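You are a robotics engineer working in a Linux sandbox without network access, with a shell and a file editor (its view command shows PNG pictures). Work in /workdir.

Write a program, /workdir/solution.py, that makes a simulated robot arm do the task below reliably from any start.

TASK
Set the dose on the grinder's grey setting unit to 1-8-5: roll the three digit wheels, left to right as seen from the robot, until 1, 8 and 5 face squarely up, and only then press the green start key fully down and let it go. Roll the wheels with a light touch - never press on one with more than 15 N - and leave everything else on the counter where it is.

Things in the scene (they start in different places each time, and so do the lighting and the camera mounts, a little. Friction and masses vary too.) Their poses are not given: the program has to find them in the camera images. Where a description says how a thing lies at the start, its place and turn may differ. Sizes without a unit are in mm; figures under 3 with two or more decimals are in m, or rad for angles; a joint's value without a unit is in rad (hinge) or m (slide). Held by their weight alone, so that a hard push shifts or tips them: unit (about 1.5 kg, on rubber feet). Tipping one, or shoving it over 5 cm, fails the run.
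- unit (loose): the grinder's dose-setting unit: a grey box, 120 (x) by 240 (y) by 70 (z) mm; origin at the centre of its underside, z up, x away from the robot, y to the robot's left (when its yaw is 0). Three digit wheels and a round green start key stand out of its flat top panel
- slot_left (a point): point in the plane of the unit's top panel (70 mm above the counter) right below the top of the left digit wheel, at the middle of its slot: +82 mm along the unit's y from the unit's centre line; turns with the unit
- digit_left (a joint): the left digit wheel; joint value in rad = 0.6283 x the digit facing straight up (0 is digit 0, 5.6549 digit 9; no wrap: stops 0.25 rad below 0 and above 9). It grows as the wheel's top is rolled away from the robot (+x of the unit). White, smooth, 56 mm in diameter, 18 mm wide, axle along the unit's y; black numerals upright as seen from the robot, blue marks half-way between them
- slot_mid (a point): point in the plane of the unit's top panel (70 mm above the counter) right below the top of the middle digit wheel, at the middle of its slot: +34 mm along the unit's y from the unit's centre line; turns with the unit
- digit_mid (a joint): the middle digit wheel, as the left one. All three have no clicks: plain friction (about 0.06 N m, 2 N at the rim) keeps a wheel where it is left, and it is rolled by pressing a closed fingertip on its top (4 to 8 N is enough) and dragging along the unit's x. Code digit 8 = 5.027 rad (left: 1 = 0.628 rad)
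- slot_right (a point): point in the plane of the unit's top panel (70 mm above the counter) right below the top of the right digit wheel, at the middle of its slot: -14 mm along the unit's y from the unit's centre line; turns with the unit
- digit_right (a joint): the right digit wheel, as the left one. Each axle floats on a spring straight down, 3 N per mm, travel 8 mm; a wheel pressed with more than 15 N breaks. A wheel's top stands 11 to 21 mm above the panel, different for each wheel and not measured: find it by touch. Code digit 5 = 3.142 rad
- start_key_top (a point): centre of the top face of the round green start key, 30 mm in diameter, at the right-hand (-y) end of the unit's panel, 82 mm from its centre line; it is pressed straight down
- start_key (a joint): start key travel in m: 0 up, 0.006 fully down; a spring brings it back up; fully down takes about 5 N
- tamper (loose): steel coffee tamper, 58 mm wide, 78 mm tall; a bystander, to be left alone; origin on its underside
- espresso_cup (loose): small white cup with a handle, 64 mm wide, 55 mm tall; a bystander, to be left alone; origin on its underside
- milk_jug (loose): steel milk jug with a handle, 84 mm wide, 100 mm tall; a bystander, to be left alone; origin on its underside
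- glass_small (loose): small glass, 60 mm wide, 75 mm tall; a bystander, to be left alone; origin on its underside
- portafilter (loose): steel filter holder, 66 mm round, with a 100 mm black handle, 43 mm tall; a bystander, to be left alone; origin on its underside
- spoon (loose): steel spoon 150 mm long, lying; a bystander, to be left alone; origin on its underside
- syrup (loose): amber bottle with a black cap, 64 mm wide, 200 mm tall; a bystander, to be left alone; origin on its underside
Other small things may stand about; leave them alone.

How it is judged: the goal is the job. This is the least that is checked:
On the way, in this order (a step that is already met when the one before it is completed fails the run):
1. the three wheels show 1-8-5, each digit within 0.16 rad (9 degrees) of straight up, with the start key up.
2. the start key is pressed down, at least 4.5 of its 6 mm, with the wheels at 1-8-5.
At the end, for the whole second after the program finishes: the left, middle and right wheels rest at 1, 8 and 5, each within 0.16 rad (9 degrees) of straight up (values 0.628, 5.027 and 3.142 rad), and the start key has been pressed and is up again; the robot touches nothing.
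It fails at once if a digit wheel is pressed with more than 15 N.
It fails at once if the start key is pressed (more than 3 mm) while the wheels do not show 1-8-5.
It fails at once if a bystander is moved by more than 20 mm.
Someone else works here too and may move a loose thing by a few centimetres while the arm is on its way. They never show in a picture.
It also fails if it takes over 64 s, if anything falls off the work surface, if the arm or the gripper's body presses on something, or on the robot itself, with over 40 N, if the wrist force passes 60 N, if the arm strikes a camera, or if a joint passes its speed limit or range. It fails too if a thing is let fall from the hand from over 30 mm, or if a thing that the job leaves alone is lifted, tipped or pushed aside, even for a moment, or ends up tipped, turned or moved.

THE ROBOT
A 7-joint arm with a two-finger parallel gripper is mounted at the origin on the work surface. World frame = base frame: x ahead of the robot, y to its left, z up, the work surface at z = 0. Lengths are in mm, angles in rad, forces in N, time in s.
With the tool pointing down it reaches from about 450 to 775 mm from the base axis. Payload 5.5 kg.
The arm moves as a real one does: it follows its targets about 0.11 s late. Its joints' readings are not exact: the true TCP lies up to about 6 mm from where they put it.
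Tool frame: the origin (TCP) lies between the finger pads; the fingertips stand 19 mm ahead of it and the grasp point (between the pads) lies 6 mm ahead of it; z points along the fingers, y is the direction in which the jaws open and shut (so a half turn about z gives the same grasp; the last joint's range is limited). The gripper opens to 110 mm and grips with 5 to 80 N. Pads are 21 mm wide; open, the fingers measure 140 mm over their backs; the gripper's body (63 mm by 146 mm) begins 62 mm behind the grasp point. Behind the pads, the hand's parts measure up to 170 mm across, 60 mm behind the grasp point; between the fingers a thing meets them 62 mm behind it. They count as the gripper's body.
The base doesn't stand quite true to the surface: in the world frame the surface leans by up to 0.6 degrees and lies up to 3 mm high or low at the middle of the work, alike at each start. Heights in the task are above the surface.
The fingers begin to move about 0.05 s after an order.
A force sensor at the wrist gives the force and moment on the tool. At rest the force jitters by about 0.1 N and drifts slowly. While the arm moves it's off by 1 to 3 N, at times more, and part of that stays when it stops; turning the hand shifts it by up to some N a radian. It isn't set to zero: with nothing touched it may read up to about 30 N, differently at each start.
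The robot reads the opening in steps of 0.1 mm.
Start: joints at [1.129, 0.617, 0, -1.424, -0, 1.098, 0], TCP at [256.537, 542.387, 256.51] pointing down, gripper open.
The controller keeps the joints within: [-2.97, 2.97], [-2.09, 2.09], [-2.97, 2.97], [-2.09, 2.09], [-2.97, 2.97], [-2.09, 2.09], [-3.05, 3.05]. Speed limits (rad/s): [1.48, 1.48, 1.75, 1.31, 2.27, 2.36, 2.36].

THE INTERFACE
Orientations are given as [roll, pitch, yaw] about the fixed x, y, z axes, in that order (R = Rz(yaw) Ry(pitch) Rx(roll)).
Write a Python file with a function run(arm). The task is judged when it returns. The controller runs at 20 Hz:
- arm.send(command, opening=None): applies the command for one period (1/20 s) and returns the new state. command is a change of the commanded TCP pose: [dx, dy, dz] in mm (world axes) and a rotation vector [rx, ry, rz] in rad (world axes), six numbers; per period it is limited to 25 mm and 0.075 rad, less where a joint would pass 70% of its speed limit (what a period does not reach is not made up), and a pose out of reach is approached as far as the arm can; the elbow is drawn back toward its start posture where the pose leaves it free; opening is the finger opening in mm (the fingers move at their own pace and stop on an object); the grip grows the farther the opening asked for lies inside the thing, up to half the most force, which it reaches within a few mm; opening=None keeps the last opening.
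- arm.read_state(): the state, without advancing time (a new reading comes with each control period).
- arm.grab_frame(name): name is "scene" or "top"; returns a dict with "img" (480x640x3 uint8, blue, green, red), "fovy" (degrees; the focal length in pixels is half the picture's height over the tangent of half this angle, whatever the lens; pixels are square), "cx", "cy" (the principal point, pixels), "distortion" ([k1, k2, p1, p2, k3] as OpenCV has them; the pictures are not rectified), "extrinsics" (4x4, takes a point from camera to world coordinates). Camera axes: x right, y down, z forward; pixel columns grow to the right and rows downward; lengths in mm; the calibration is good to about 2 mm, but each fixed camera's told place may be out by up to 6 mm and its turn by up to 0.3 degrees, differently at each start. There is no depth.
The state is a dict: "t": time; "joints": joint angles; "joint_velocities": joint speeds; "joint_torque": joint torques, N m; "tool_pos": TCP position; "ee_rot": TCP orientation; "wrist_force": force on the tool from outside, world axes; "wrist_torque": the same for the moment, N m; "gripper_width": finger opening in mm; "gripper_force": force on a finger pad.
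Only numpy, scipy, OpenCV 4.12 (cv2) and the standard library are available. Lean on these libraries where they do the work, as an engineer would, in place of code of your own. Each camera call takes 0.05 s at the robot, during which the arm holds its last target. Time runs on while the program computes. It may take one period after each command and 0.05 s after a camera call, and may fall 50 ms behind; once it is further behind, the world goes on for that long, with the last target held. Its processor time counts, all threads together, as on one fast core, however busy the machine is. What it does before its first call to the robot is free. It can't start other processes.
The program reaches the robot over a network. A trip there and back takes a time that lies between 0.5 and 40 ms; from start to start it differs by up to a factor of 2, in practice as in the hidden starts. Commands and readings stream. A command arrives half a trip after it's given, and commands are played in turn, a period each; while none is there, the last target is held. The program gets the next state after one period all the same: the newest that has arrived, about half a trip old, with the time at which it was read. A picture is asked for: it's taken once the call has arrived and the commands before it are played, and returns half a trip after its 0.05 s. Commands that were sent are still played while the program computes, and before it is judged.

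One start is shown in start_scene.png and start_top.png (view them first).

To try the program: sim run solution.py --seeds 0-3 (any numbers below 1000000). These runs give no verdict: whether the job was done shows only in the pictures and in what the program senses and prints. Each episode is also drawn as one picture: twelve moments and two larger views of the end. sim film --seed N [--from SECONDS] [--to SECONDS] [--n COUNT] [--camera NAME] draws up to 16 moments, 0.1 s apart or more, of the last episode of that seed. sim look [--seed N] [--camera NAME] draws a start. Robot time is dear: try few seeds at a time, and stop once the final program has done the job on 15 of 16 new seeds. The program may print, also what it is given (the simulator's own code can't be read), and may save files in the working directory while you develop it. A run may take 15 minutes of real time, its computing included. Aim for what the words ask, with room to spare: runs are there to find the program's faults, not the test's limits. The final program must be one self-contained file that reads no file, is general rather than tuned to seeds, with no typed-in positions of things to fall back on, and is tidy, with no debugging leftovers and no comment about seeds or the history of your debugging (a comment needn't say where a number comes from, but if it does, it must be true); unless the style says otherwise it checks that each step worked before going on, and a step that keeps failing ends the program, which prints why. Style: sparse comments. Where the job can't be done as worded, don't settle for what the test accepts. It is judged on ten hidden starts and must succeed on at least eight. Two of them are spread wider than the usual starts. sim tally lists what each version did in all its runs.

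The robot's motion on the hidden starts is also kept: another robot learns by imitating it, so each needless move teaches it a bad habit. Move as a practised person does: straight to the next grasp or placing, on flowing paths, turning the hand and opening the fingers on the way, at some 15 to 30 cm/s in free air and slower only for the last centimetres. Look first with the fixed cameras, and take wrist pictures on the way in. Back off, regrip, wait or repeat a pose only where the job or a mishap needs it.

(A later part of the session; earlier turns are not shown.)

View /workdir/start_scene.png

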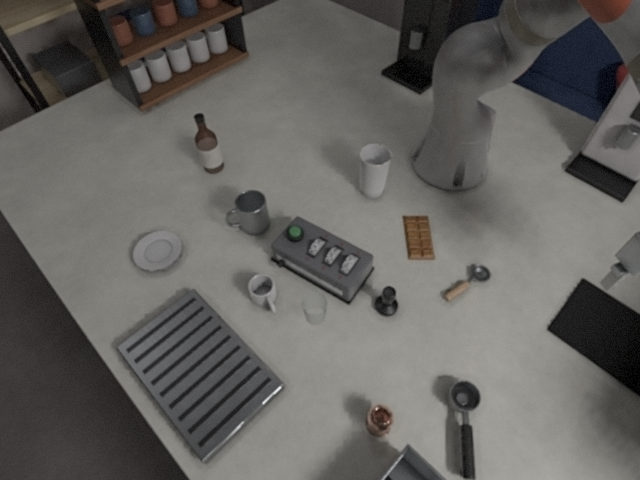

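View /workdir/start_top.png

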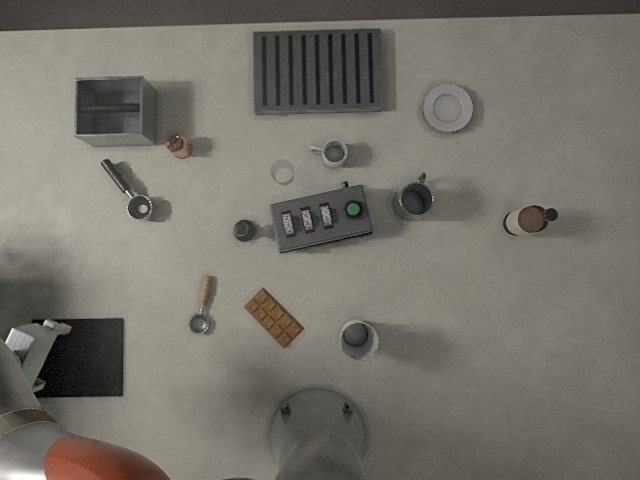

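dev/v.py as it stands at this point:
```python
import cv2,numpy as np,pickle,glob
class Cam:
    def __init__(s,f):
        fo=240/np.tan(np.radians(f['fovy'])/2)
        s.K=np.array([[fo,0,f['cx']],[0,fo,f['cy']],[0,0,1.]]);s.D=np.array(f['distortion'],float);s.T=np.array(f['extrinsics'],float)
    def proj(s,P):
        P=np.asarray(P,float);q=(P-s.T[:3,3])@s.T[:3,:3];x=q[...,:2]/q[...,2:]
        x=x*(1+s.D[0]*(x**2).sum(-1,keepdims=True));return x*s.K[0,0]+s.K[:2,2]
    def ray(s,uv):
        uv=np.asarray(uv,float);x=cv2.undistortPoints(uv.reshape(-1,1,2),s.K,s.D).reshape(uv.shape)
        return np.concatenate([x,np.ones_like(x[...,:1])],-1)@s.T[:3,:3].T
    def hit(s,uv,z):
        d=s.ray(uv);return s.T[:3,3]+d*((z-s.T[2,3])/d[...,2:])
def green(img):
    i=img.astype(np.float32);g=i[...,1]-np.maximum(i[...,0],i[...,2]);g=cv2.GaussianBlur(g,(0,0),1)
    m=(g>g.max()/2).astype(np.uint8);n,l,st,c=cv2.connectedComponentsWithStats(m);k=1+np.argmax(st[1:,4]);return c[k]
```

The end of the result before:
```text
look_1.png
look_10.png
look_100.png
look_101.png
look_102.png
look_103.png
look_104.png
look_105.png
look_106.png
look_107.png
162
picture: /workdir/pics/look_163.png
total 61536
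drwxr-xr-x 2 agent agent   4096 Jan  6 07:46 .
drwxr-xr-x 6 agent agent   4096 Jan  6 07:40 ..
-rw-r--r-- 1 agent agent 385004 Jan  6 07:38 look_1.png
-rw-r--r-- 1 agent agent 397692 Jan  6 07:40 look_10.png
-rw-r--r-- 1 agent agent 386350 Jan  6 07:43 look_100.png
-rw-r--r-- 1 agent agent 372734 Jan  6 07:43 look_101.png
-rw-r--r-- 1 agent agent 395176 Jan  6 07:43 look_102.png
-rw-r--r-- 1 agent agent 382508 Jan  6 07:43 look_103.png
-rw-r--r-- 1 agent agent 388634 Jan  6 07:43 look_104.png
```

```bash
cd /workdir; for i in $(seq 0 79); do mv pics/look_$((3+2*i)).png looks/top_$((100+i)).png; mv pics/look_$((4+2*i)).png looks/scene_$((100+i)).png; done
cat >> dev/v.py <<'E'
from scipy.optimize import least_squares
from scipy.spatial.transform import Rotation as Rot
WY=(82.,34.,-14.)
def Rz(a): return Rot.from_euler('z',a).as_matrix()
MARKS=np.array([[x,y,0.] for x in(-42,42) for y in WY])
def samp(im,uv): return cv2.remap(im,uv.astype(np.float32).reshape(-1,uv.shape[-2],2),None,cv2.INTER_CUBIC).reshape(uv.shape[:-1])
def locate(c,m,freez=False):
    g=green(m);k=c.hit(g,86)
    r=m[...,2]-m[...,1]/2-m[...,0]/2; r=cv2.GaussianBlur(r,(0,0),1)-cv2.GaussianBlur(r,(0,0),4)
    Rs=Rot.from_euler('z',np.radians(np.arange(-50,50,.5))).as_matrix()
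    P=np.einsum('aij,nj->ani',Rs,MARKS+[0,82,-16])+k
    i=samp(r,c.proj(P)).sum(1).argmax();yaw=np.radians(-50+.5*i);o=k+Rs[i]@[0,82,-16]
    uv=c.proj(P[i]);G=np.stack(np.meshgrid(*[np.arange(-2,2.01,.1)]*2),-1).reshape(-1,2)
    for j in range(6):
        v=samp(r,uv[j]+G);w=np.maximum(v-.6*v.max(),0);uv[j]+=w@G/w.sum()
    f=lambda p:np.r_[(c.proj(MARKS@Rz(p[3]).T+p[:3])-uv).ravel()/.2,(p[2]-70)/(20 if freez else .01)]
    s=least_squares(f,[*o,yaw]);return s.x,np.sqrt(np.mean(s.fun[:12]**2))*.2,g
def nominal():
    F=[pickle.load(open(p,'rb')) for p in sorted(glob.glob('/workdir/data/g_*'))];out={}
    for n in('top','scene'):
        T=np.mean([f[n][0]['extrinsics'] for f in F],0);T[:3,:3]=Rot.from_matrix(T[:3,:3]).as_matrix();out[n]=dict(F[0][n][0],extrinsics=T)
    return out
E
cat > dev/c.py <<'E'
import sys;sys.path.insert(0,'dev')
from v import *
N=nominal();D=[];rows=[]
X,Y=np.meshgrid(np.arange(80,-80,-1/4),np.arange(140,-140,-1/4),indexing='ij');acc={'top':0,'scene':0}
for s in range(100,180):
    d={}
    for n in N:
        m=cv2.imread(f'looks/{n}_{s}.png').astype(np.float32);c=Cam(N[n]);p,e,g=locate(c,m,True);d[n]=(m,p)
        print(s,n,np.round(p,2),round(e,2),end=' | ')
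        acc[n]=acc[n]+cv2.remap(m,c.proj(np.stack([X,Y,0*X],-1)@Rz(p[3]).T+p[:3]).astype(np.float32),None,cv2.INTER_CUBIC)/80
    print();D.append(d)
pickle.dump(D,open('data/looks.pkl','wb'))
cv2.imwrite('z.png',np.clip(np.vstack([acc['top'],acc['scene']])*1.4,0,255).astype(np.uint8))
E
python3 dev/c.py
```

View /workdir/z.png

```text
100 top [5.3588e+02 2.3490e+01 6.4480e+01 5.0000e-02] 0.12 | 100 scene [ 5.5454e+02 -1.9100e+00  5.2010e+01  7.0000e-02] 0.13 | 
101 top [ 5.132e+02 -2.785e+01  8.429e+01 -1.900e-01] 0.05 | 101 scene [ 5.0796e+02 -5.2200e+00  4.7010e+01 -2.0000e-01] 0.15 | 
102 top [470.1  -48.36  56.07  -0.57] 0.05 | 102 scene [468.78 -71.79  55.63  -0.57] 0.1 | 
103 top [479.43  48.4   77.     0.58] 0.07 | 103 scene [475.54  28.12  57.48   0.55] 0.07 | 
104 top [ 5.5677e+02 -8.7700e+00  8.1270e+01  1.0000e-02] 0.07 | 104 scene [534.29 -25.22  61.89  -0.  ] 0.09 | 
105 top [4.8466e+02 8.8020e+01 8.0760e+01 3.4000e-01] 0.05 | 105 scene [4.8999e+02 1.2042e+02 5.3260e+01 3.1000e-01] 0.09 | 
106 top [ 5.9124e+02 -4.7360e+01  5.7740e+01 -1.3000e-01] 0.08 | 106 scene [ 5.8606e+02 -3.9980e+01  6.9540e+01 -2.0000e-01] 0.17 | 
107 top [ 5.1005e+02 -3.2360e+01  5.7770e+01  2.0000e-02] 0.05 | 107 scene [482.6  -43.73  60.41   0.  ] 0.05 | 
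108 top [ 5.9484e+02 -8.2610e+01  8.0050e+01 -2.4000e-01] 0.07 | 108 scene [ 6.1328e+02 -6.1790e+01  5.5660e+01 -2.6000e-01] 0.14 | 
109 top [ 5.0128e+02  1.4360e+01  7.6990e+01 -1.6000e-01] 0.09 | 109 scene [ 4.8802e+02  1.6730e+01  5.1230e+01 -1.8000e-01] 0.06 | 
110 top [5.2665e+02 6.9220e+01 6.9690e+01 2.7000e-01] 0.09 | 110 scene [5.4707e+02 9.7600e+01 6.8370e+01 2.7000e-01] 0.08 | 
111 top [ 5.9063e+02 -1.0312e+02  6.0660e+01  3.6000e-01] 0.09 | 111 scene [ 5.8593e+02 -1.0161e+02  5.0750e+01  3.0000e-01] 0.17 | 
112 top [ 6.1294e+02  1.2020e+01  7.4560e+01 -2.2000e-01] 0.06 | 112 scene [ 5.7756e+02  2.1100e+01  5.4970e+01 -2.8000e-01] 0.11 | 
113 top [ 4.8254e+02 -1.6226e+02  6.1650e+01 -1.7000e-01] 0.1 | 113 scene [ 5.0424e+02 -1.3500e+02  4.6510e+01 -2.0000e-01] 0.13 | 
114 top [ 5.6427e+02 -1.6111e+02  8.9650e+01 -3.0000e-02] 0.07 | 114 scene [ 5.5021e+02 -1.5405e+02  5.0560e+01 -2.0000e-02] 0.07 | 
115 top [ 6.1417e+02 -5.1580e+01  8.5400e+01 -7.0000e-02] 0.08 | 115 scene [ 6.1008e+02 -5.2180e+01  5.3660e+01 -6.0000e-02] 0.15 | 
116 top [5.4668e+02 1.7530e+01 8.6450e+01 1.3000e-01] 0.07 | 116 scene [ 5.4276e+02 -3.6700e+00  5.5740e+01  1.1000e-01] 0.17 | 
117 top [ 5.3069e+02 -3.1540e+01  7.4230e+01 -2.1000e-01] 0.05 | 117 scene [ 5.5437e+02 -1.1090e+01  6.2420e+01 -2.3000e-01] 0.13 | 
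118 top [4.9111e+02 1.4996e+02 6.2250e+01 1.0000e-01] 0.06 | 118 scene [4.8973e+02 1.8202e+02 5.6620e+01 1.0000e-02] 0.3 | 
119 top [ 6.2227e+02 -3.1010e+01  8.5360e+01 -4.8000e-01] 0.07 | 119 scene [ 6.1253e+02  5.5100e+00  6.3110e+01 -5.3000e-01] 0.08 | 
120 top [ 5.0348e+02 -4.8170e+01  5.7650e+01  2.1000e-01] 0.05 | 120 scene [ 5.0067e+02 -4.5140e+01  6.8970e+01  2.1000e-01] 0.16 | 
121 top [544.87  18.14  63.6    0.59] 0.12 | 121 scene [5.661e+02 1.793e+01 5.086e+01 5.100e-01] 0.22 | 
122 top [ 5.8070e+02 -1.5741e+02  5.2390e+01 -3.0000e-02] 0.11 | 122 scene [ 5.6608e+02 -1.4348e+02  5.6130e+01 -9.0000e-02] 0.2 | 
123 top [ 5.9132e+02 -1.5032e+02  5.8700e+01 -6.0000e-02] 0.09 | 123 scene [ 6.1010e+02 -1.6017e+02  5.9670e+01 -1.0000e-02] 0.07 | 
124 top [ 6.1826e+02 -2.5100e+00  8.1870e+01 -2.1000e-01] 0.1 | 124 scene [ 6.1959e+02  3.1600e+01  6.4340e+01 -2.0000e-01] 0.11 | 
125 top [ 5.5474e+02 -1.0294e+02  7.1830e+01 -1.9000e-01] 0.08 | 125 scene [ 5.4734e+02 -7.4770e+01  5.0690e+01 -2.3000e-01] 0.09 | 
126 top [5.0643e+02 2.0170e+01 5.8860e+01 1.5000e-01] 0.04 | 126 scene [4.8633e+02 4.1390e+01 7.4730e+01 9.0000e-02] 0.17 | 
127 top [ 5.2754e+02 -1.7770e+01  6.3160e+01  4.0000e-02] 0.06 | 127 scene [ 5.6219e+02 -1.9980e+01  5.3770e+01  7.0000e-02] 0.11 | 
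128 top [ 5.0080e+02  1.2521e+02  6.1130e+01 -2.5000e-01] 0.13 | 128 scene [ 4.6875e+02  1.2622e+02  5.5380e+01 -2.8000e-01] 0.11 | 
129 top [ 5.5179e+02 -1.3021e+02  6.5740e+01  1.5000e-01] 0.11 | 129 scene [ 5.5819e+02 -1.1128e+02  4.7660e+01  1.1000e-01] 0.18 | 
130 top [ 5.7543e+02 -1.2238e+02  5.0960e+01 -4.4000e-01] 0.07 | 130 scene [ 6.0268e+02 -1.3906e+02  6.0660e+01 -4.3000e-01] 0.18 | 
131 top [545.41 -41.2   65.35  -0.62] 0.04 | 131 scene [ 5.4406e+02 -4.1380e+01  5.3690e+01 -5.4000e-01] 0.12 | 
132 top [5.0924e+02 1.0591e+02 7.0000e+01 1.9000e-01] 0.1 | 132 scene [5.1671e+02 9.6270e+01 6.4160e+01 1.6000e-01] 0.09 | 
133 top [ 5.1942e+02 -1.0101e+02  5.8910e+01  4.0000e-02] 0.09 | 133 scene [ 5.5162e+02 -6.3780e+01  5.5120e+01  2.0000e-02] 0.17 | 
134 top [ 5.1654e+02 -9.9970e+01  6.8300e+01  1.5000e-01] 0.09 | 134 scene [ 5.3268e+02 -1.3013e+02  5.0710e+01  1.7000e-01] 0.16 | 
135 top [587.37  56.7   62.04   0.67] 0.08 | 135 scene [596.76  46.66  62.07   0.73] 0.11 | 
136 top [ 4.7925e+02 -1.5023e+02  7.5120e+01  1.5000e-01] 0.11 | 136 scene [ 4.6847e+02 -1.3480e+02  4.9740e+01  1.5000e-01] 0.16 | 
137 top [ 6.0695e+02 -9.0000e-02  5.3700e+01  6.2000e-01] 0.08 | 137 scene [5.9162e+02 2.6780e+01 6.0180e+01 5.9000e-01] 0.1 | 
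138 top [5.9054e+02 1.0462e+02 5.8450e+01 3.8000e-01] 0.1 | 138 scene [5.8719e+02 9.0590e+01 5.5230e+01 3.8000e-01] 0.12 | 
139 top [491.28 -23.22  54.61  -0.59] 0.08 | 139 scene [468.14 -28.22  49.66  -0.6 ] 0.09 | 
140 top [ 5.0163e+02  6.3000e+01  8.0210e+01 -2.5000e-01] 0.08 | 140 scene [ 5.1767e+02  4.3650e+01  7.5120e+01 -2.3000e-01] 0.13 | 
141 top [500.5   29.89  72.84  -0.54] 0.07 | 141 scene [507.82  50.28  60.39  -0.61] 0.18 | 
142 top [ 5.344e+02 -1.377e+01  8.543e+01  1.500e-01] 0.06 | 142 scene [ 5.4944e+02 -1.7570e+01  5.6500e+01  1.8000e-01] 0.09 | 
143 top [ 5.5071e+02  2.8000e+00  8.3860e+01 -4.6000e-01] 0.06 | 143 scene [ 5.3592e+02  2.1080e+01  6.6770e+01 -5.1000e-01] 0.12 | 
144 top [ 5.0185e+02 -1.4050e+01  7.4690e+01  5.0000e-02] 0.07 | 144 scene [ 5.2783e+02 -4.5940e+01  5.9190e+01  6.0000e-02] 0.09 | 
145 top [ 5.7425e+02 -1.0326e+02  8.0670e+01 -2.7000e-01] 0.11 | 145 scene [ 5.8623e+02 -9.1600e+01  5.3780e+01 -3.5000e-01] 0.14 | 
146 top [ 4.5674e+02 -3.3520e+01  7.7000e+01 -3.3000e-01] 0.06 | 146 scene [ 4.5206e+02 -2.6170e+01  7.4950e+01 -3.3000e-01] 0.07 | 
147 top [505.72 124.63  61.63   0.65] 0.05 | 147 scene [549.44 135.52  71.2    0.63] 0.1 | 
148 top [ 6.0159e+02 -2.7610e+01  6.3390e+01 -1.1000e-01] 0.1 | 148 scene [ 6.2589e+02 -3.7200e+00  6.0010e+01 -1.6000e-01] 0.19 | 
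149 top [ 5.9810e+02 -1.5506e+02  6.9380e+01 -4.0000e-02] 0.09 | 149 scene [ 6.0612e+02 -1.3421e+02  5.4890e+01 -6.0000e-02] 0.18 | 
150 top [ 5.4564e+02  1.4032e+02  8.0160e+01 -2.5000e-01] 0.07 | 150 scene [ 5.2980e+02  1.3676e+02  5.6990e+01 -2.8000e-01] 0.17 | 
151 top [ 4.5114e+02 -8.5180e+01  5.3130e+01 -1.9000e-01] 0.08 | 151 scene [ 4.608e+02 -7.178e+01  5.324e+01 -2.100e-01] 0.13 | 
152 top [ 5.8229e+02 -7.9690e+01  6.4530e+01 -5.0000e-02] 0.06 | 152 scene [ 5.8595e+02 -8.0100e+01  5.9290e+01 -7.0000e-02] 0.14 | 
153 top [ 5.5133e+02  1.1340e+01  5.2400e+01 -3.0000e-02] 0.12 | 153 scene [ 5.623e+02  8.160e+00  5.111e+01 -3.000e-02] 0.13 | 
154 top [ 5.7174e+02  1.2405e+02  7.3540e+01 -1.6000e-01] 0.05 | 154 scene [ 5.859e+02  9.971e+01  5.763e+01 -1.400e-01] 0.04 | 
155 top [ 5.7971e+02 -4.5750e+01  8.0260e+01  2.0000e-01] 0.06 | 155 scene [ 6.2891e+02 -5.3490e+01  6.4130e+01  2.2000e-01] 0.09 | 
156 top [ 540.53 -170.14   59.17   -0.63] 0.08 | 156 scene [ 519.69 -154.46   62.92   -0.74] 0.13 | 
157 top [ 5.1192e+02 -2.2720e+01  7.0960e+01 -7.0000e-02] 0.08 | 157 scene [ 5.1704e+02 -2.5160e+01  6.4420e+01 -9.0000e-02] 0.08 | 
158 top [ 6.2034e+02 -5.8800e+00  7.1010e+01 -2.0000e-01] 0.08 | 158 scene [ 6.2908e+02 -2.1140e+01  6.7760e+01 -2.3000e-01] 0.12 | 
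159 top [ 5.3607e+02  9.4690e+01  4.7380e+01 -6.0000e-02] 0.07 | 159 scene [ 5.6533e+02  1.1821e+02  4.7320e+01 -7.0000e-02] 0.13 | 
160 top [ 5.8689e+02  2.1800e+00  6.8260e+01 -2.5000e-01] 0.09 | 160 scene [ 5.7358e+02  5.9900e+00  5.9840e+01 -2.4000e-01] 0.05 | 
161 top [5.8816e+02 5.1120e+01 5.9520e+01 2.9000e-01] 0.06 | 161 scene [6.0003e+02 6.7450e+01 5.7400e+01 2.3000e-01] 0.09 | 
162 top [ 5.9957e+02 -1.4195e+02  7.3750e+01  4.5000e-01] 0.05 | 162 scene [ 5.9521e+02 -1.3264e+02  8.3640e+01  4.8000e-01] 0.18 | 
163 top [ 6.3269e+02 -1.2968e+02  6.5630e+01  2.1000e-01] 0.05 | 163 scene [ 6.0911e+02 -1.2125e+02  6.4540e+01  1.7000e-01] 0.12 | 
164 top [4.7432e+02 2.9750e+01 6.0190e+01 3.3000e-01] 0.05 | 164 scene [4.7012e+02 2.3620e+01 6.8190e+01 3.8000e-01] 0.05 | 
165 top [ 5.4072e+02 -8.1800e+00  6.1490e+01  3.0000e-02] 0.08 | 165 scene [ 5.4265e+02 -1.4470e+01  5.3800e+01  8.0000e-02] 0.09 | 
166 top [ 5.3307e+02 -2.7710e+01  6.7030e+01 -1.4000e-01] 0.1 | 166 scene [ 5.4036e+02 -6.4590e+01  5.3350e+01 -1.2000e-01] 0.1 | 
167 top [5.3151e+02 9.8740e+01 6.0930e+01 1.6000e-01] 0.03 | 167 scene [5.6126e+02 1.0406e+02 5.2910e+01 1.4000e-01] 0.17 | 
168 top [ 4.5374e+02 -1.4394e+02  6.3000e+01 -3.0000e-02] 0.07 | 168 scene [ 4.5907e+02 -1.5609e+02  5.8120e+01 -8.0000e-02] 0.17 | 
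169 top [ 4.4163e+02  3.4850e+01  5.9340e+01 -2.0000e-02] 0.05 | 169 scene [ 4.7725e+02  4.8990e+01  5.3880e+01 -5.0000e-02] 0.14 | 
170 top [ 4.5657e+02  3.0060e+01  6.3720e+01 -1.0000e-01] 0.08 | 170 scene [ 4.7448e+02  5.1300e+01  6.0160e+01 -1.1000e-01] 0.1 | 
171 top [5.4528e+02 6.4520e+01 7.6020e+01 2.5000e-01] 0.07 | 171 scene [5.431e+02 6.654e+01 6.003e+01 2.300e-01] 0.14 | 
172 top [ 5.7714e+02  1.8180e+01  8.1840e+01 -4.9000e-01] 0.06 | 172 scene [ 5.9873e+02  3.9290e+01  5.8460e+01 -5.3000e-01] 0.02 | 
173 top [ 4.5488e+02  8.3670e+01  5.8880e+01 -1.1000e-01] 0.14 | 173 scene [ 4.7458e+02  7.3770e+01  5.1130e+01 -1.1000e-01] 0.15 | 
174 top [ 6.0539e+02 -1.1200e+00  6.6060e+01 -3.3000e-01] 0.09 | 174 scene [ 6.1551e+02  1.5710e+01  5.5060e+01 -3.3000e-01] 0.06 | 
175 top [ 5.5957e+02 -1.1087e+02  6.1230e+01 -1.6000e-01] 0.11 | 175 scene [ 5.117e+02 -8.972e+01  6.511e+01 -2.700e-01] 0.22 | 
176 top [ 5.3106e+02 -9.8700e+01  7.8990e+01 -9.0000e-02] 0.08 | 176 scene [ 5.5542e+02 -1.0731e+02  5.2030e+01 -5.0000e-02] 0.13 | 
177 top [ 4.3087e+02 -1.6460e+01  6.0850e+01  1.0000e-01] 0.06 | 177 scene [4.2446e+02 6.4700e+00 6.4790e+01 9.0000e-02] 0.23 | 
178 top [ 5.0743e+02 -1.1455e+02  5.7360e+01  2.0000e-02] 0.09 | 178 scene [ 5.3907e+02 -1.3300e+02  6.1800e+01  6.0000e-02] 0.17 | 
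179 top [ 5.3898e+02  1.7578e+02  5.0080e+01 -2.0000e-01] 0.1 | 179 scene [ 5.5806e+02  1.6800e+02  5.6950e+01 -2.3000e-01] 0.17 |
```

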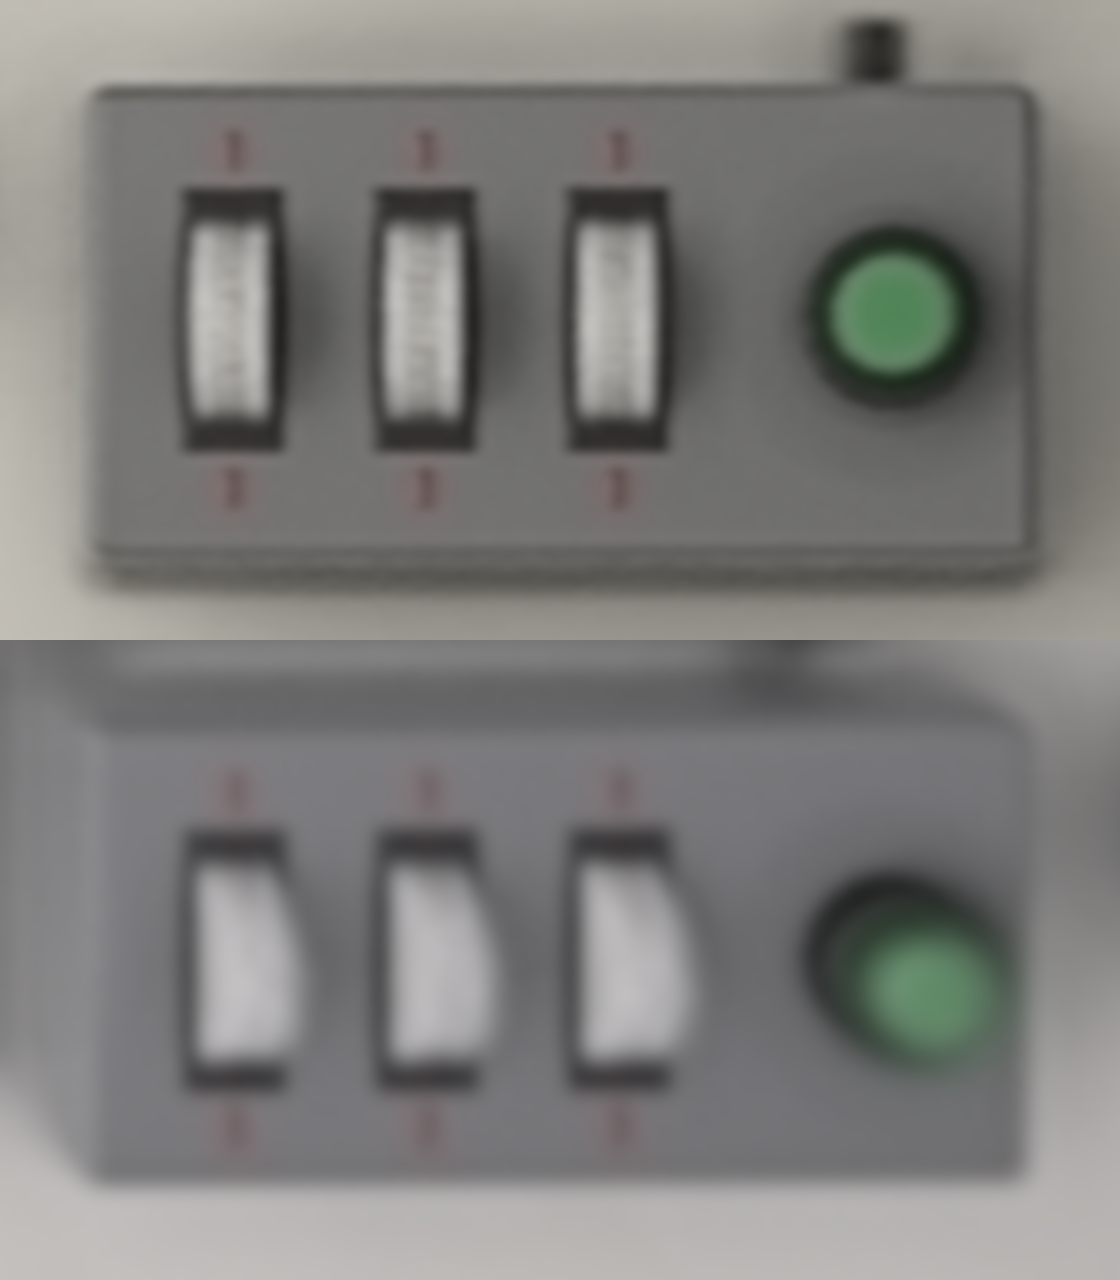

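```bash
cd /workdir; cat > dev/w.py <<'E'
from v import *
np.set_printoptions(suppress=True,precision=3,linewidth=160)
cv2.setNumThreads(1)
S=4;RAD=28.
class Patch:
    def __init__(s,c,m,p,k,S=S):
        R=Rz(p[3]);o=p[:3]+R@[0,WY[k],0];s.S=S
        B=np.array([[x,y,0] for x in(-36,36) for y in(-15,15)]+[[28*np.sin(a),y,28*np.cos(a)-7] for a in(-.8,0,.8) for y in(-10,10)])
        uv=c.proj(B@R.T+o);lo=np.floor(uv.min(0)).astype(int)-3;hi=np.ceil(uv.max(0)).astype(int)+4
        s.lo=lo;s.col=m[lo[1]:hi[1],lo[0]:hi[0]];s.I=s.col@np.float32([.114,.587,.299])
        H,W=s.I.shape;s.mask=cv2.fillConvexPoly(np.zeros((H,W),np.uint8),cv2.convexHull(np.round((uv-lo)*16).astype(np.int32)),1,shift=4)>0
        u,v=np.meshgrid(lo[0]+(np.arange(W*S)+.5)/S-.5,lo[1]+(np.arange(H*S)+.5)/S-.5)
        s.d=(c.ray(np.stack([u,v],-1))@R).astype(np.float32);s.o=(c.T[:3,3]-o)@R
        s.px=np.linalg.norm(s.o)/c.K[0,0]
        s.g=(s.o[:2]-s.d[...,:2]*(s.o[2]/s.d[...,2:])).astype(np.float32)
        s.sl=(s.d[...,:2]/s.d[...,2:]).astype(np.float32)
    def trace(s,dx,dy,h):
        e=s.px/s.S;soft=lambda v:np.clip(v/e+.5,0,1)
        gx=s.g[...,0]-dx;gy=s.g[...,1]-dy;a=s.sl[...,0];b=s.sl[...,1];zc=h-RAD
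        x0=gx+a*zc;n=1+a*a;dist=np.abs(x0)/np.sqrt(n)
        w=(-a*x0+np.sqrt(np.maximum(n*RAD**2-x0**2,0)))/n;z=w+zc;x=x0+a*w;y=gy+b*z
        hit=soft(z*.7)*soft(RAD-dist)
        rim=hit*soft(9-np.abs(y))
        sg=np.sign(s.o[1]);zl=np.maximum((-a*x0-np.sqrt(np.maximum(n*RAD**2-x0**2,0)))/n+zc,0)
        side=hit*soft(sg*y-9)*soft(9-sg*(gy+b*zl))
        slot=soft(33-np.abs(gx))*soft(13-np.abs(gy))*(1-rim-side)
        return rim,side,slot,np.arctan2(x,w),y,gx
    def blur(s,L,psf):
        L=np.ascontiguousarray(L,np.float32);sg,am,s2=psf
        L=cv2.GaussianBlur(L,(0,0),sg*s.S);L=cv2.resize(L,s.I.shape[::-1],interpolation=cv2.INTER_AREA)
        if am:L=L+am*(L-cv2.GaussianBlur(L,(0,0),s2))
        return L
    def basis(s,geo,psf,T=None,th=0):
        rim,side,slot,ph,y,gx=s.trace(*geo);pan=1-rim-side-slot
        al=rim if T is None else rim*(1-ink(T,ph-th,y))
        Ls=[pan,pan*(y>0),slot,side,al,al*ph,al*ph*ph,al*ph**3]
        return s.blur(np.stack(Ls,-1),psf)[s.mask]
    def res(s,geo,psf,T=None,th=0):
        A=s.basis(geo,psf,T,th).astype(float);b=s.I[s.mask];s.co=np.linalg.solve(A.T@A+1e-4*np.eye(A.shape[1]),A.T@b);return b-A@s.co
NU,NV=300,31
def ink(T,a,y):
    return cv2.remap(T,(15-y/.6).astype(np.float32),((a/(2*np.pi)%1)*NU).astype(np.float32),cv2.INTER_LINEAR,borderMode=cv2.BORDER_WRAP)
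def gn(f,x,steps,it=6):
    x=np.array(x,float)
    for _ in range(it):
        r=f(x);J=np.stack([(f(x+np.eye(len(x))[i]*steps[i])-f(x-np.eye(len(x))[i]*steps[i]))/2 for i in range(len(x))],1)
        d=-np.linalg.lstsq(J,r,rcond=None)[0];x+=d*steps
        if np.abs(d).max()<.1:break
    return x,np.sqrt(np.mean(f(x)**2))
E
cat > dev/d.py <<'E'
import sys;sys.path.insert(0,'dev')
from w import *
N=nominal();D=pickle.load(open('data/looks.pkl','rb'));out=[];tiles=[]
for i,d in enumerate(D):
  for k in range(3):
    o={}
    for n in N:
        P=Patch(Cam(N[n]),*d[n],k)
        x,e=gn(lambda x:P.res(x[:3],(x[3],0,1)),[0,0,16,.4 if n=='top' else .8],np.array([.3,.3,.5,.03]))
        o[n]=x
        if i<8:print(i,k,n,x,round(e,1),P.co.round(),end='|')
    if i<8:print()
    out.append(o)
    p=d['top'][1];x=o['top'];ph,y=np.meshgrid(np.arange(1,-1,-1/112),np.arange(11,-11,-.25),indexing='ij')
    Q=np.stack([28*np.sin(ph)+x[0],y+WY[k]+x[1],28*np.cos(ph)-28+x[2]],-1)@Rz(p[3]).T+p[:3]
    tiles.append(cv2.remap(d['top'][0],Cam(N['top']).proj(Q).astype(np.float32),None,cv2.INTER_LANCZOS4))
pickle.dump(out,open('data/geo.pkl','wb'))
a=np.array([[o['top'],o['scene']] for o in out]);print(a.mean(0),a.std(0),(a[:,0]-a[:,1]).std(0))
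cv2.imwrite('z.png',np.clip(np.vstack([np.hstack(tiles[i*18:i*18+18]) for i in range(5)])*1.2,0,255).astype(np.uint8))
E
export OMP_NUM_THREADS=1; time python3 dev/d.py
```

View /workdir/z.png

```text
0 0 top [ 0.629  0.826 18.066  0.45 ] 8.6 [ 65.   8.  44. 127. 100.  -6. -16.  -7.]|0 0 scene [-0.659 -0.519 18.393  0.663] 6.0 [ 59.  -3.  27.  67. 100. -10.  -9. -18.]|
0 1 top [ 0.702  0.14  17.457  0.292] 9.9 [ 70.   1.  46. 104. 114. -32. -55.  24.]|0 1 scene [ 0.214 -0.803 10.883  0.627] 6.3 [ 62.   1.  31.  79. 102.  -6. -12. -52.]|
0 2 top [ 0.659  0.61  15.592  0.434] 10.4 [ 64.   7.  43. 673. 105.  -9. -26.  -7.]|0 2 scene [ 0.491 -0.552 14.418  0.653] 6.0 [ 61.  -1.  31.  70. 101. -16.   1. -21.]|
1 0 top [-0.204  0.963 14.134  0.393] 17.6 [ 70.  24.  37. 214. 146. -11. -32.  -7.]|1 0 scene [-1.383 -3.165 13.506  0.626] 7.5 [ 90.   3.  56. 141. 148.  -8. -41. -18.]|
1 1 top [-0.096  0.766 13.528  0.357] 20.4 [ 67.  23.  36. 403. 138. -21. -21.   2.]|1 1 scene [-0.663 -2.469 13.731  0.692] 7.1 [ 87.   1.  50. 146. 141. -11. -27. -27.]|
1 2 top [ 0.107 -0.433 18.81   0.541] 16.7 [  71.   13.   26. 1239.  141.  -14.  -34.   -5.]|1 2 scene [-0.287 -1.437 18.949  0.758] 7.1 [ 84.   1.  45. 145. 146. -11. -58.   9.]|
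2 0 top [ 0.394  0.087 12.739  0.269] 12.0 [ 76.  12.  44. 144. 133. -20. -43. -10.]|2 0 scene [ 0.18  -0.206 12.476  0.575] 6.6 [ 90.   2.  45. 122. 147. -19. -40. -18.]|
2 1 top [ 0.336  0.233 19.846  0.291] 13.3 [ 68.  17.  40. 287. 131. -23. -40.  -1.]|2 1 scene [ 0.324 -0.363 17.701  0.614] 6.6 [ 88.  -1.  42. 120. 151. -24. -46.  -2.]|
2 2 top [ 0.145 -0.289 12.378  0.289] 11.7 [ 74.   6.  40. 451. 126. -27. -32.  -1.]|2 2 scene [ 0.24  -0.291 13.001  0.599] 6.2 [ 86.   0.  40. 122. 145. -26. -34.  -9.]|
3 0 top [-0.756  0.146 13.785  0.269] 14.6 [ 70.  14.  33. 129. 137.  37. -48.   9.]|3 0 scene [-0.496  0.221 11.96   0.725] 9.7 [  66.   18.   36. 1447.  133.   45.  -23.  -17.]|
3 1 top [-0.696 -0.076 19.921  0.263] 16.3 [ 73.  12.  33. 137. 142.  66. -79. -54.]|3 1 scene [-0.424 -1.119 10.399  0.709] 7.8 [ 77.   3.  35. 582. 126.  47.  -4. -20.]|
3 2 top [-0.396  0.609 17.279  0.367] 16.3 [  60.   28.   29. 1013.  135.   36.  -30.   -5.]|3 2 scene [-0.692 -0.638 16.283  0.68 ] 8.4 [ 65.  12.  40. 222. 127.  49. -29.  -7.]|
4 0 top [ 0.09   0.551 14.265  0.395] 15.3 [ 73.  17.  28. 227. 138.  -1. -26. -19.]|4 0 scene [ 0.021  0.118 15.323  0.591] 8.1 [ 88.  11.  39. 134. 146.   3. -20. -22.]|
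4 1 top [ 0.184  0.252 15.815  0.239] 16.1 [ 71.  18.  22. 187. 142. -12. -44.  11.]|4 1 scene [-0.017  0.004 15.967  0.642] 8.4 [ 87.   9.  35. 136. 146.   9. -44.  -8.]|
4 2 top [ 0.236 -0.685 18.695  0.627] 16.5 [  81.    5.    9. 1291.  129.  -15.  -19.    3.]|4 2 scene [ 0.129 -0.    19.361  0.665] 7.1 [ 86.   7.  34. 138. 143.  -2. -15. -19.]|
5 0 top [-0.326 -3.054 36.18   0.393] 13.8 [ 83.  -8.  41.  11. 129.   5. -58.  -9.]|5 0 scene [-0.361 -2.065 15.282  0.58 ] 7.6 [ 87.   3.  50. 224. 142.  13. -34. -15.]|
5 1 top [-0.064 -0.783 28.026  0.3  ] 15.4 [ 73.   3.  32.  52. 127.   5. -60.  -8.]|5 1 scene [-0.347 -1.592 12.01   0.574] 7.8 [ 87.   5.  52. 181. 137.  14. -29.  -8.]|
5 2 top [-0.163  0.703 16.417  0.42 ] 16.2 [ 56.  26.  33. 178. 120.   8. -24.  -7.]|5 2 scene [-0.405 -0.962 15.163  0.564] 7.7 [ 83.   6.  54. 146. 134.  12. -20. -18.]|
6 0 top [-0.66   0.434 23.57   0.429] 16.0 [ 68.  22.  31. 126. 140.   9. -38.   6.]|6 0 scene [-0.224  0.767 18.519  0.624] 6.5 [ 77.  -1.  37. 122. 135.  16. -29.   2.]|
6 1 top [-0.169  0.791 18.333  0.412] 17.9 [ 62.  28.  34. 628. 136.  18. -37.   5.]|6 1 scene [-0.53   0.209 18.816  0.602] 6.9 [ 76.  -0.  35. 117. 137.  25. -42.  -2.]|
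6 2 top [ 0.31  -0.412 11.94   0.438] 14.9 [ 71.  12.  34. 578. 137.  30. -46. -31.]|6 2 scene [-0.28  -0.412 13.58   0.601] 6.1 [ 73.   3.  32. 124. 135.  33. -48. -26.]|
7 0 top [ 0.504  0.056 17.09   0.475] 15.5 [ 69.  18.  29. 251. 134. -29. -42.  -6.]|7 0 scene [ 0.466 -1.249 16.911  0.884] 7.9 [ 79.  12.  33. 147. 136. -31. -35.  -1.]|
7 1 top [ 0.932  0.004 21.183  0.385] 16.8 [ 65.  24.  27. 650. 133. -21. -36. -12.]|7 1 scene [ 0.942 -1.158 21.408  0.89 ] 6.6 [ 79.   9.  38. 137. 129. -25. -38.   2.]|
7 2 top [ 0.629 -0.461 14.947  0.381] 14.3 [ 72.   9.  27. 382. 131. -27. -34. -20.]|7 2 scene [ 0.456 -0.276 15.784  0.855] 7.2 [ 74.  17.  32. 141. 132. -27. -46.   3.]|
[[ 0.112 -0.028 16.756  0.366]
 [-0.254 -0.527 15.162  0.642]] [[0.382 0.62  5.349 0.08 ]
 [0.505 0.714 2.991 0.076]] [0.47  0.938 4.442 0.1  ]

real	1m3.304s
user	1m1.209s
sys	0m1.844s
```

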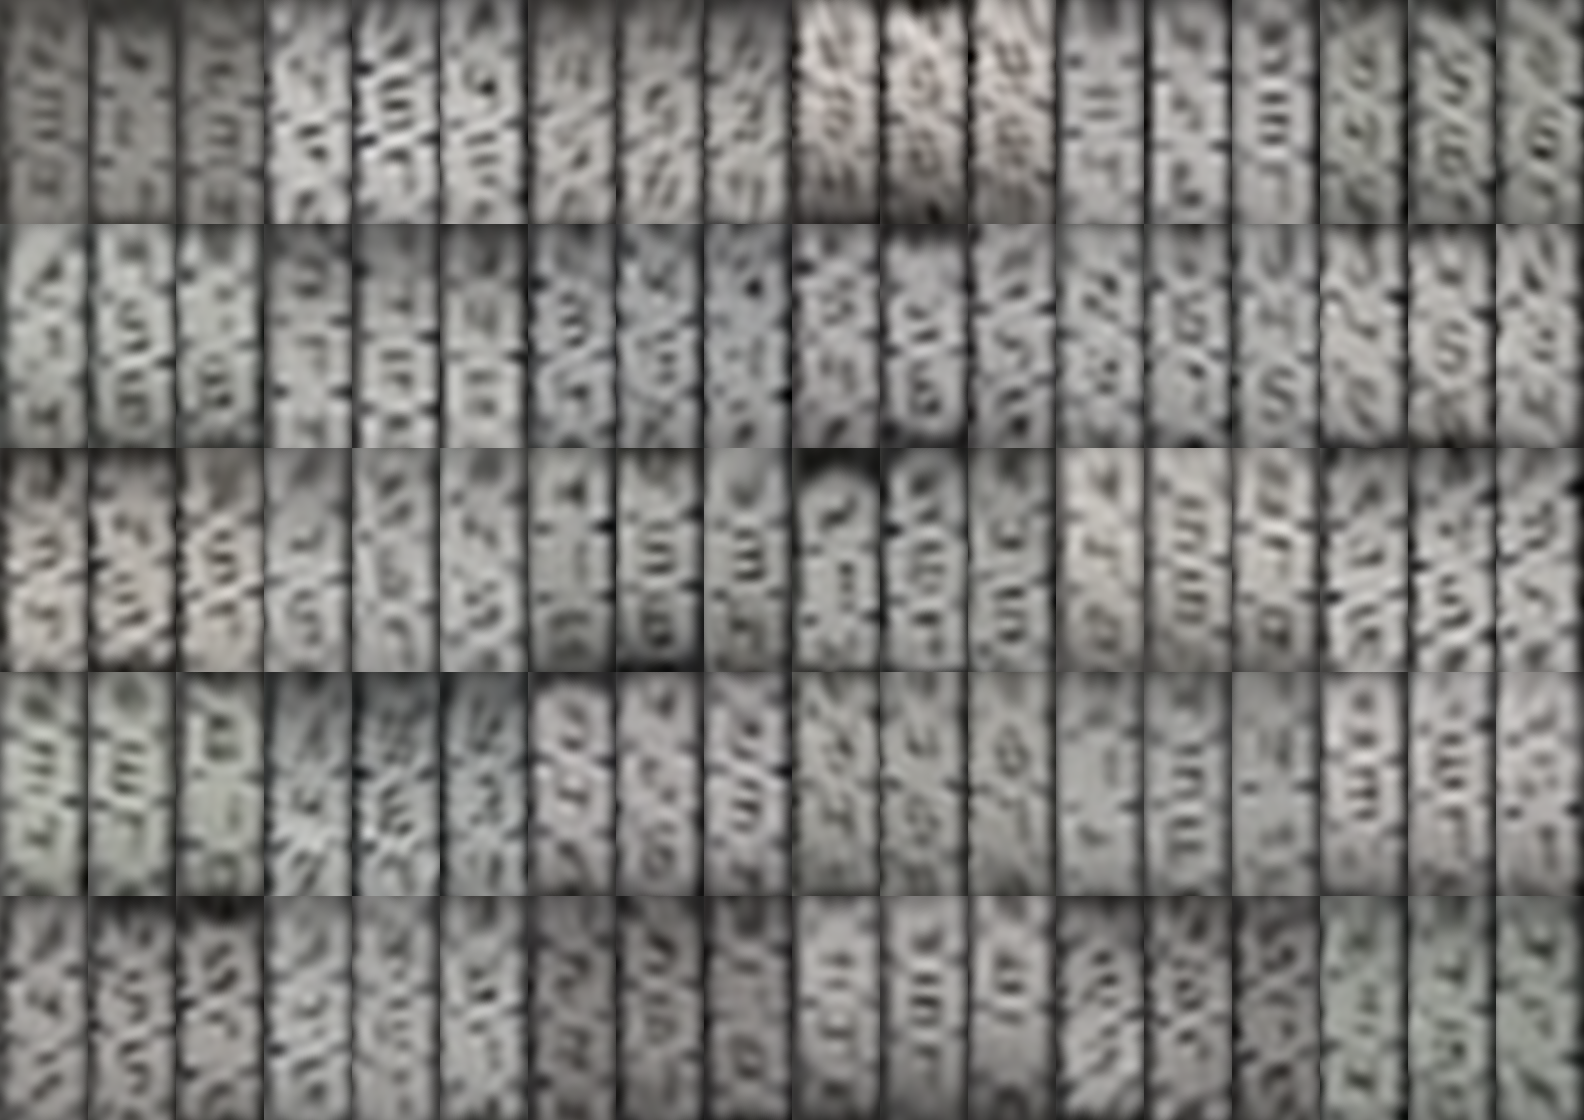

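```bash
cd /workdir; python3 - <<'E'
s=open('dev/w.py').read()
s=s.replace("ink(T,ph-th,y)","ink(T,th-ph,y)")
s=s.replace("Ls=[pan,pan*(y>0),slot,side,al,","Ls=[pan,pan*(y>0),slot,side,al+side,")
s=s.replace("A.T@A+1e-4*np.eye(A.shape[1])","A.T@A+np.diag([1e-4,.3,1e-4,1,1e-4,.01,.01,.02])")
s+='''
def search(P,geo,psf,T,n=150):
    rim,side,slot,ph,y,gx=P.trace(*geo);ths=np.arange(n)*2*np.pi/n
    P.res(geo,psf);co=P.co;sh=rim*np.polyval(co[:3:-1],ph);A=P.basis(geo,psf).astype(float);b=P.I[P.mask]
    B=P.blur(np.stack([sh*ink(T,t-ph,y) for t in ths],-1),psf)[P.mask]
    Q=np.linalg.qr(A)[0];r=b-Q@(Q.T@b);B=B-Q@(Q.T@B)
    c=-(r@B)/np.linalg.norm(B,axis=0)/np.linalg.norm(r)
    return ths,len(b)/2*-np.log(1-np.maximum(c,0)**2)
def seven():
    seg={'a':(-3,-5,3,-5),'b':(3,-5,3,0),'c':(3,0,3,5),'d':(-3,5,3,5),'e':(-3,0,-3,5),'f':(-3,-5,-3,0),'g':(-3,0,3,0)}
    F='abcdef bc abged abgcd fgbc afgcd afgedc abc abcdefg abcdfg'.split();T=np.zeros((3000,310),np.float32);k=3000/(56*np.pi)
    for d,f in enumerate(F):
        for g in f:
            x0,y0,x1,y1=seg[g];cv2.line(T,(int(155+x0*.8*k),int(150+300*d+y0*.9*k)),(int(155+x1*.8*k),int(150+300*d+y1*.9*k)),.8,20)
        T[300*d+285:300*d+300,:70]=T[300*d+285:300*d+300,-70:]=T[300*d:300*d+15,:70]=T[300*d:300*d+15,-70:]=.6
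    return cv2.resize(np.roll(T,-145,0),(NV,NU),interpolation=cv2.INTER_AREA)
'''
open('dev/w.py','w').write(s)
E
cat > dev/em.py <<'E'
import sys;sys.path.insert(0,'dev')
from w import *
import scipy.sparse as sp, multiprocessing as mp
N=nominal();D=pickle.load(open('data/looks.pkl','rb'));G=pickle.load(open('data/geo.pkl','rb'))
def psf(n,x): return (x[0],x[1],1.) 
def one(a):
    j,T,prev=a;i,k=divmod(j,3);Ps={n:Patch(Cam(N[n]),*D[i][n],k) for n in N}
    X=prev or {n:np.r_[np.clip(G[j][n][:2],-1,1),np.clip(G[j]['scene'][2],11,21),0,{'top':.35,'scene':.64}[n],0] for n in N}
    L={n:search(Ps[n],X[n][:3],psf(n,X[n][4:]),T) for n in N};ths=L['top'][0];l=L['top'][1]+L['scene'][1];th=ths[l.argmax()]
    far=np.abs((ths-th+np.pi)%(2*np.pi)-np.pi)>.3;info=[th,l.max()-l[far].max()]
    rows={}
    for n in N:
        P=Ps[n];x=X[n].copy();x[3]=th;h0=X['scene'][2]
        pri=np.array([0,0,3 if n=='top' else .1,0,20,10]);x0=np.r_[0,0,h0,0,{'top':.4,'scene':.7}[n],.2]
        x,e=gn(lambda x:np.r_[P.res(x[:3],(max(x[4],.1),x[5],1.),T,x[3]),pri*(x-x0)],x,np.array([.2,.2,.4,.01,.03,.05]),3);x[4]=max(x[4],.1);X[n]=x
        ps=psf(n,x[4:]);r=P.res(x[:3],ps,T,x[3]);rim,side,slot,ph,y,gx=P.trace(*x[:3]);sh=rim*np.polyval(P.co[:3:-1],ph)
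        info+=[L[n][1][~far].max()-L[n][1][far].max(),e]
        if n=='top':
            u=((x[3]-ph)/(2*np.pi)%1)*NU;v=np.clip(15-y/.6,0,NV-1.001);m=rim>0;idx=np.flatnonzero(m);u=u[m];v=v[m];w=sh[m]
            u0=np.floor(u).astype(int);v0=np.floor(v).astype(int);fu=u-u0;fv=v-v0
            M=sum(sp.csr_matrix((w*(fu if a else 1-fu)*(fv if b else 1-fv),(idx,((u0+a)%NU)*NV+v0+b)),shape=(rim.size,NU*NV)) for a in(0,1) for b in(0,1))
            H,W=P.I.shape
            def mat(n): 
                A=cv2.GaussianBlur(np.eye(n*S,dtype=np.float32),(1,int(ps[0]*S*4)*2+1),sigmaX=0,sigmaY=ps[0]*S).reshape(n,S,-1).mean(1);return A,cv2.GaussianBlur(A,(1,9),sigmaX=0,sigmaY=1.)
            (a1,a2),(b1,b2)=mat(H),mat(W);Bm=((1+ps[1])*np.kron(a1,b1)-ps[1]*np.kron(a2,b2))[P.mask.ravel()]
            J=(M.T@Bm.T).T;J[np.abs(J)<.02]=0;rows=(sp.csr_matrix(J)/e,r/e)
    return X,info,rows
T=seven();X=[None]*240;Ts=[T]
with mp.Pool(4) as pool:
  for it in range(5):
    o=pool.map(one,[(j,T,X[j]) for j in range(240)]);X=[a[0] for a in o];I=np.array([a[1] for a in o])
    print(it,np.percentile(I,[2,10,50,90],axis=0));print({n:(np.mean([x[n] for x in X],0),np.std([x[n] for x in X],0)) for n in N},np.std([x['top']-x['scene'] for x in X],0))
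    ok=[a[2] for a in o if a[1][1]>2];J=sp.vstack([a[0] for a in ok]);r=np.concatenate([a[1] for a in ok]);b=J@T.ravel()-r
    D1=sp.kron(sp.eye(NU)-sp.eye(NU,k=1),sp.eye(NV));D2=sp.kron(sp.eye(NU),sp.eye(NV-1,NV)-sp.eye(NV-1,NV,k=1))
    A=sp.vstack([J,D1*1.5,D2*1.5,sp.eye(NU*NV)*.7]).tocsr();b=np.r_[b,np.zeros(A.shape[0]-len(b))]
    from scipy.optimize import minimize
    f=lambda t:(lambda e:(e@e,2*A.T@e))(A@t-b)
    T=minimize(f,T.ravel(),jac=True,bounds=[(0,1)]*T.size,method='L-BFGS-B',options=dict(maxiter=100)).x.reshape(NU,NV).astype(np.float32);Ts.append(T)
pickle.dump((T,X,I),open('data/em.pkl','wb'))
print(np.histogram(I[:,0]/.6283,np.arange(-.5,10.6))[0])
cv2.imwrite('z.png',cv2.resize(np.vstack([np.hstack(np.split(np.roll(255-255*t,15,0),10)) for t in (Ts[0],Ts[1],Ts[-1])]).astype(np.uint8),None,fx=6,fy=6,interpolation=cv2.INTER_CUBIC))
E
export OMP_NUM_THREADS=1 OPENBLAS_NUM_THREADS=1; time python3 dev/em.py
```

View /workdir/z.png

```text
0 [[ 1.624 10.051 -1.657  7.743 -5.06   3.883]
 [ 1.881 18.446  6.68   8.798  2.881  4.197]
 [ 2.911 36.945 20.667 11.341 14.668  5.13 ]
 [ 4.105 59.798 32.464 13.677 31.509  6.376]]
{'top': (array([ 0.109,  0.046, 15.505,  2.998,  0.359,  0.132]), array([0.345, 0.414, 4.235, 0.855, 0.094, 0.262])), 'scene': (array([-0.279, -0.391, 14.999,  3.008,  0.917,  0.862]), array([0.498, 0.697, 2.904, 0.857, 0.099, 0.601]))} [0.438 0.822 2.477 0.026 0.135 0.642]
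1 [[  1.624  29.733   5.191   7.125  -3.094   3.738]
 [  1.843  45.361  19.095   8.16   11.014   3.986]
 [  2.911  75.616  38.467  10.732  31.731   4.96 ]
 [  4.105 106.91   60.042  12.944  58.596   6.206]]
{'top': (array([ 0.107,  0.028, 15.728,  2.998,  0.357,  0.265]), array([0.338, 0.445, 4.794, 0.856, 0.107, 0.347])), 'scene': (array([-0.262, -0.397, 15.081,  3.006,  0.931,  1.093]), array([0.497, 0.698, 2.908, 0.857, 0.083, 0.577]))} [0.444 0.844 3.085 0.025 0.131 0.664]
2 [[  1.624  34.612   8.97    7.091   1.778   3.696]
 [  1.843  46.785  20.248   8.111  12.922   3.953]
 [  2.911  78.547  40.762  10.671  32.405   4.921]
 [  4.105 113.079  62.859  12.803  59.215   6.132]]
{'top': (array([ 0.109,  0.02 , 15.829,  2.987,  0.364,  0.335]), array([0.34 , 0.453, 5.047, 0.833, 0.111, 0.363])), 'scene': (array([-0.257, -0.401, 15.103,  2.995,  0.93 ,  1.155]), array([0.493, 0.699, 2.896, 0.832, 0.08 , 0.571]))} [0.437 0.851 3.346 0.025 0.131 0.668]
3 [[  1.624  32.761   7.908   7.069   2.231   3.674]
 [  1.843  46.571  19.94    8.085  12.527   3.936]
 [  2.911  77.284  40.513  10.629  33.156   4.905]
 [  4.105 115.283  62.247  12.824  61.419   6.109]]
{'top': (array([ 0.104,  0.017, 15.877,  2.986,  0.379,  0.404]), array([0.343, 0.449, 5.092, 0.833, 0.114, 0.413])), 'scene': (array([-0.255, -0.405, 15.124,  2.995,  0.931,  1.197]), array([0.498, 0.699, 2.891, 0.833, 0.078, 0.569]))} [0.44  0.849 3.374 0.025 0.133 0.699]
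4 [[  1.624  31.855   5.392   7.051   2.594   3.668]
 [  1.843  46.875  20.253   8.059  11.675   3.922]
 [  2.911  77.775  41.803  10.603  33.655   4.892]
 [  4.105 117.749  64.839  12.72   63.119   6.108]]
{'top': (array([ 0.105,  0.011, 15.938,  2.986,  0.388,  0.456]), array([0.346, 0.447, 5.271, 0.834, 0.113, 0.417])), 'scene': (array([-0.254, -0.407, 15.141,  2.995,  0.931,  1.228]), array([0.497, 0.697, 2.895, 0.833, 0.076, 0.568]))} [0.443 0.847 3.562 0.025 0.13  0.701]
[ 0  0  2 52 57 48 56 24  1  0  0]

real	5m20.062s
user	16m51.621s
sys	1m45.908s
```

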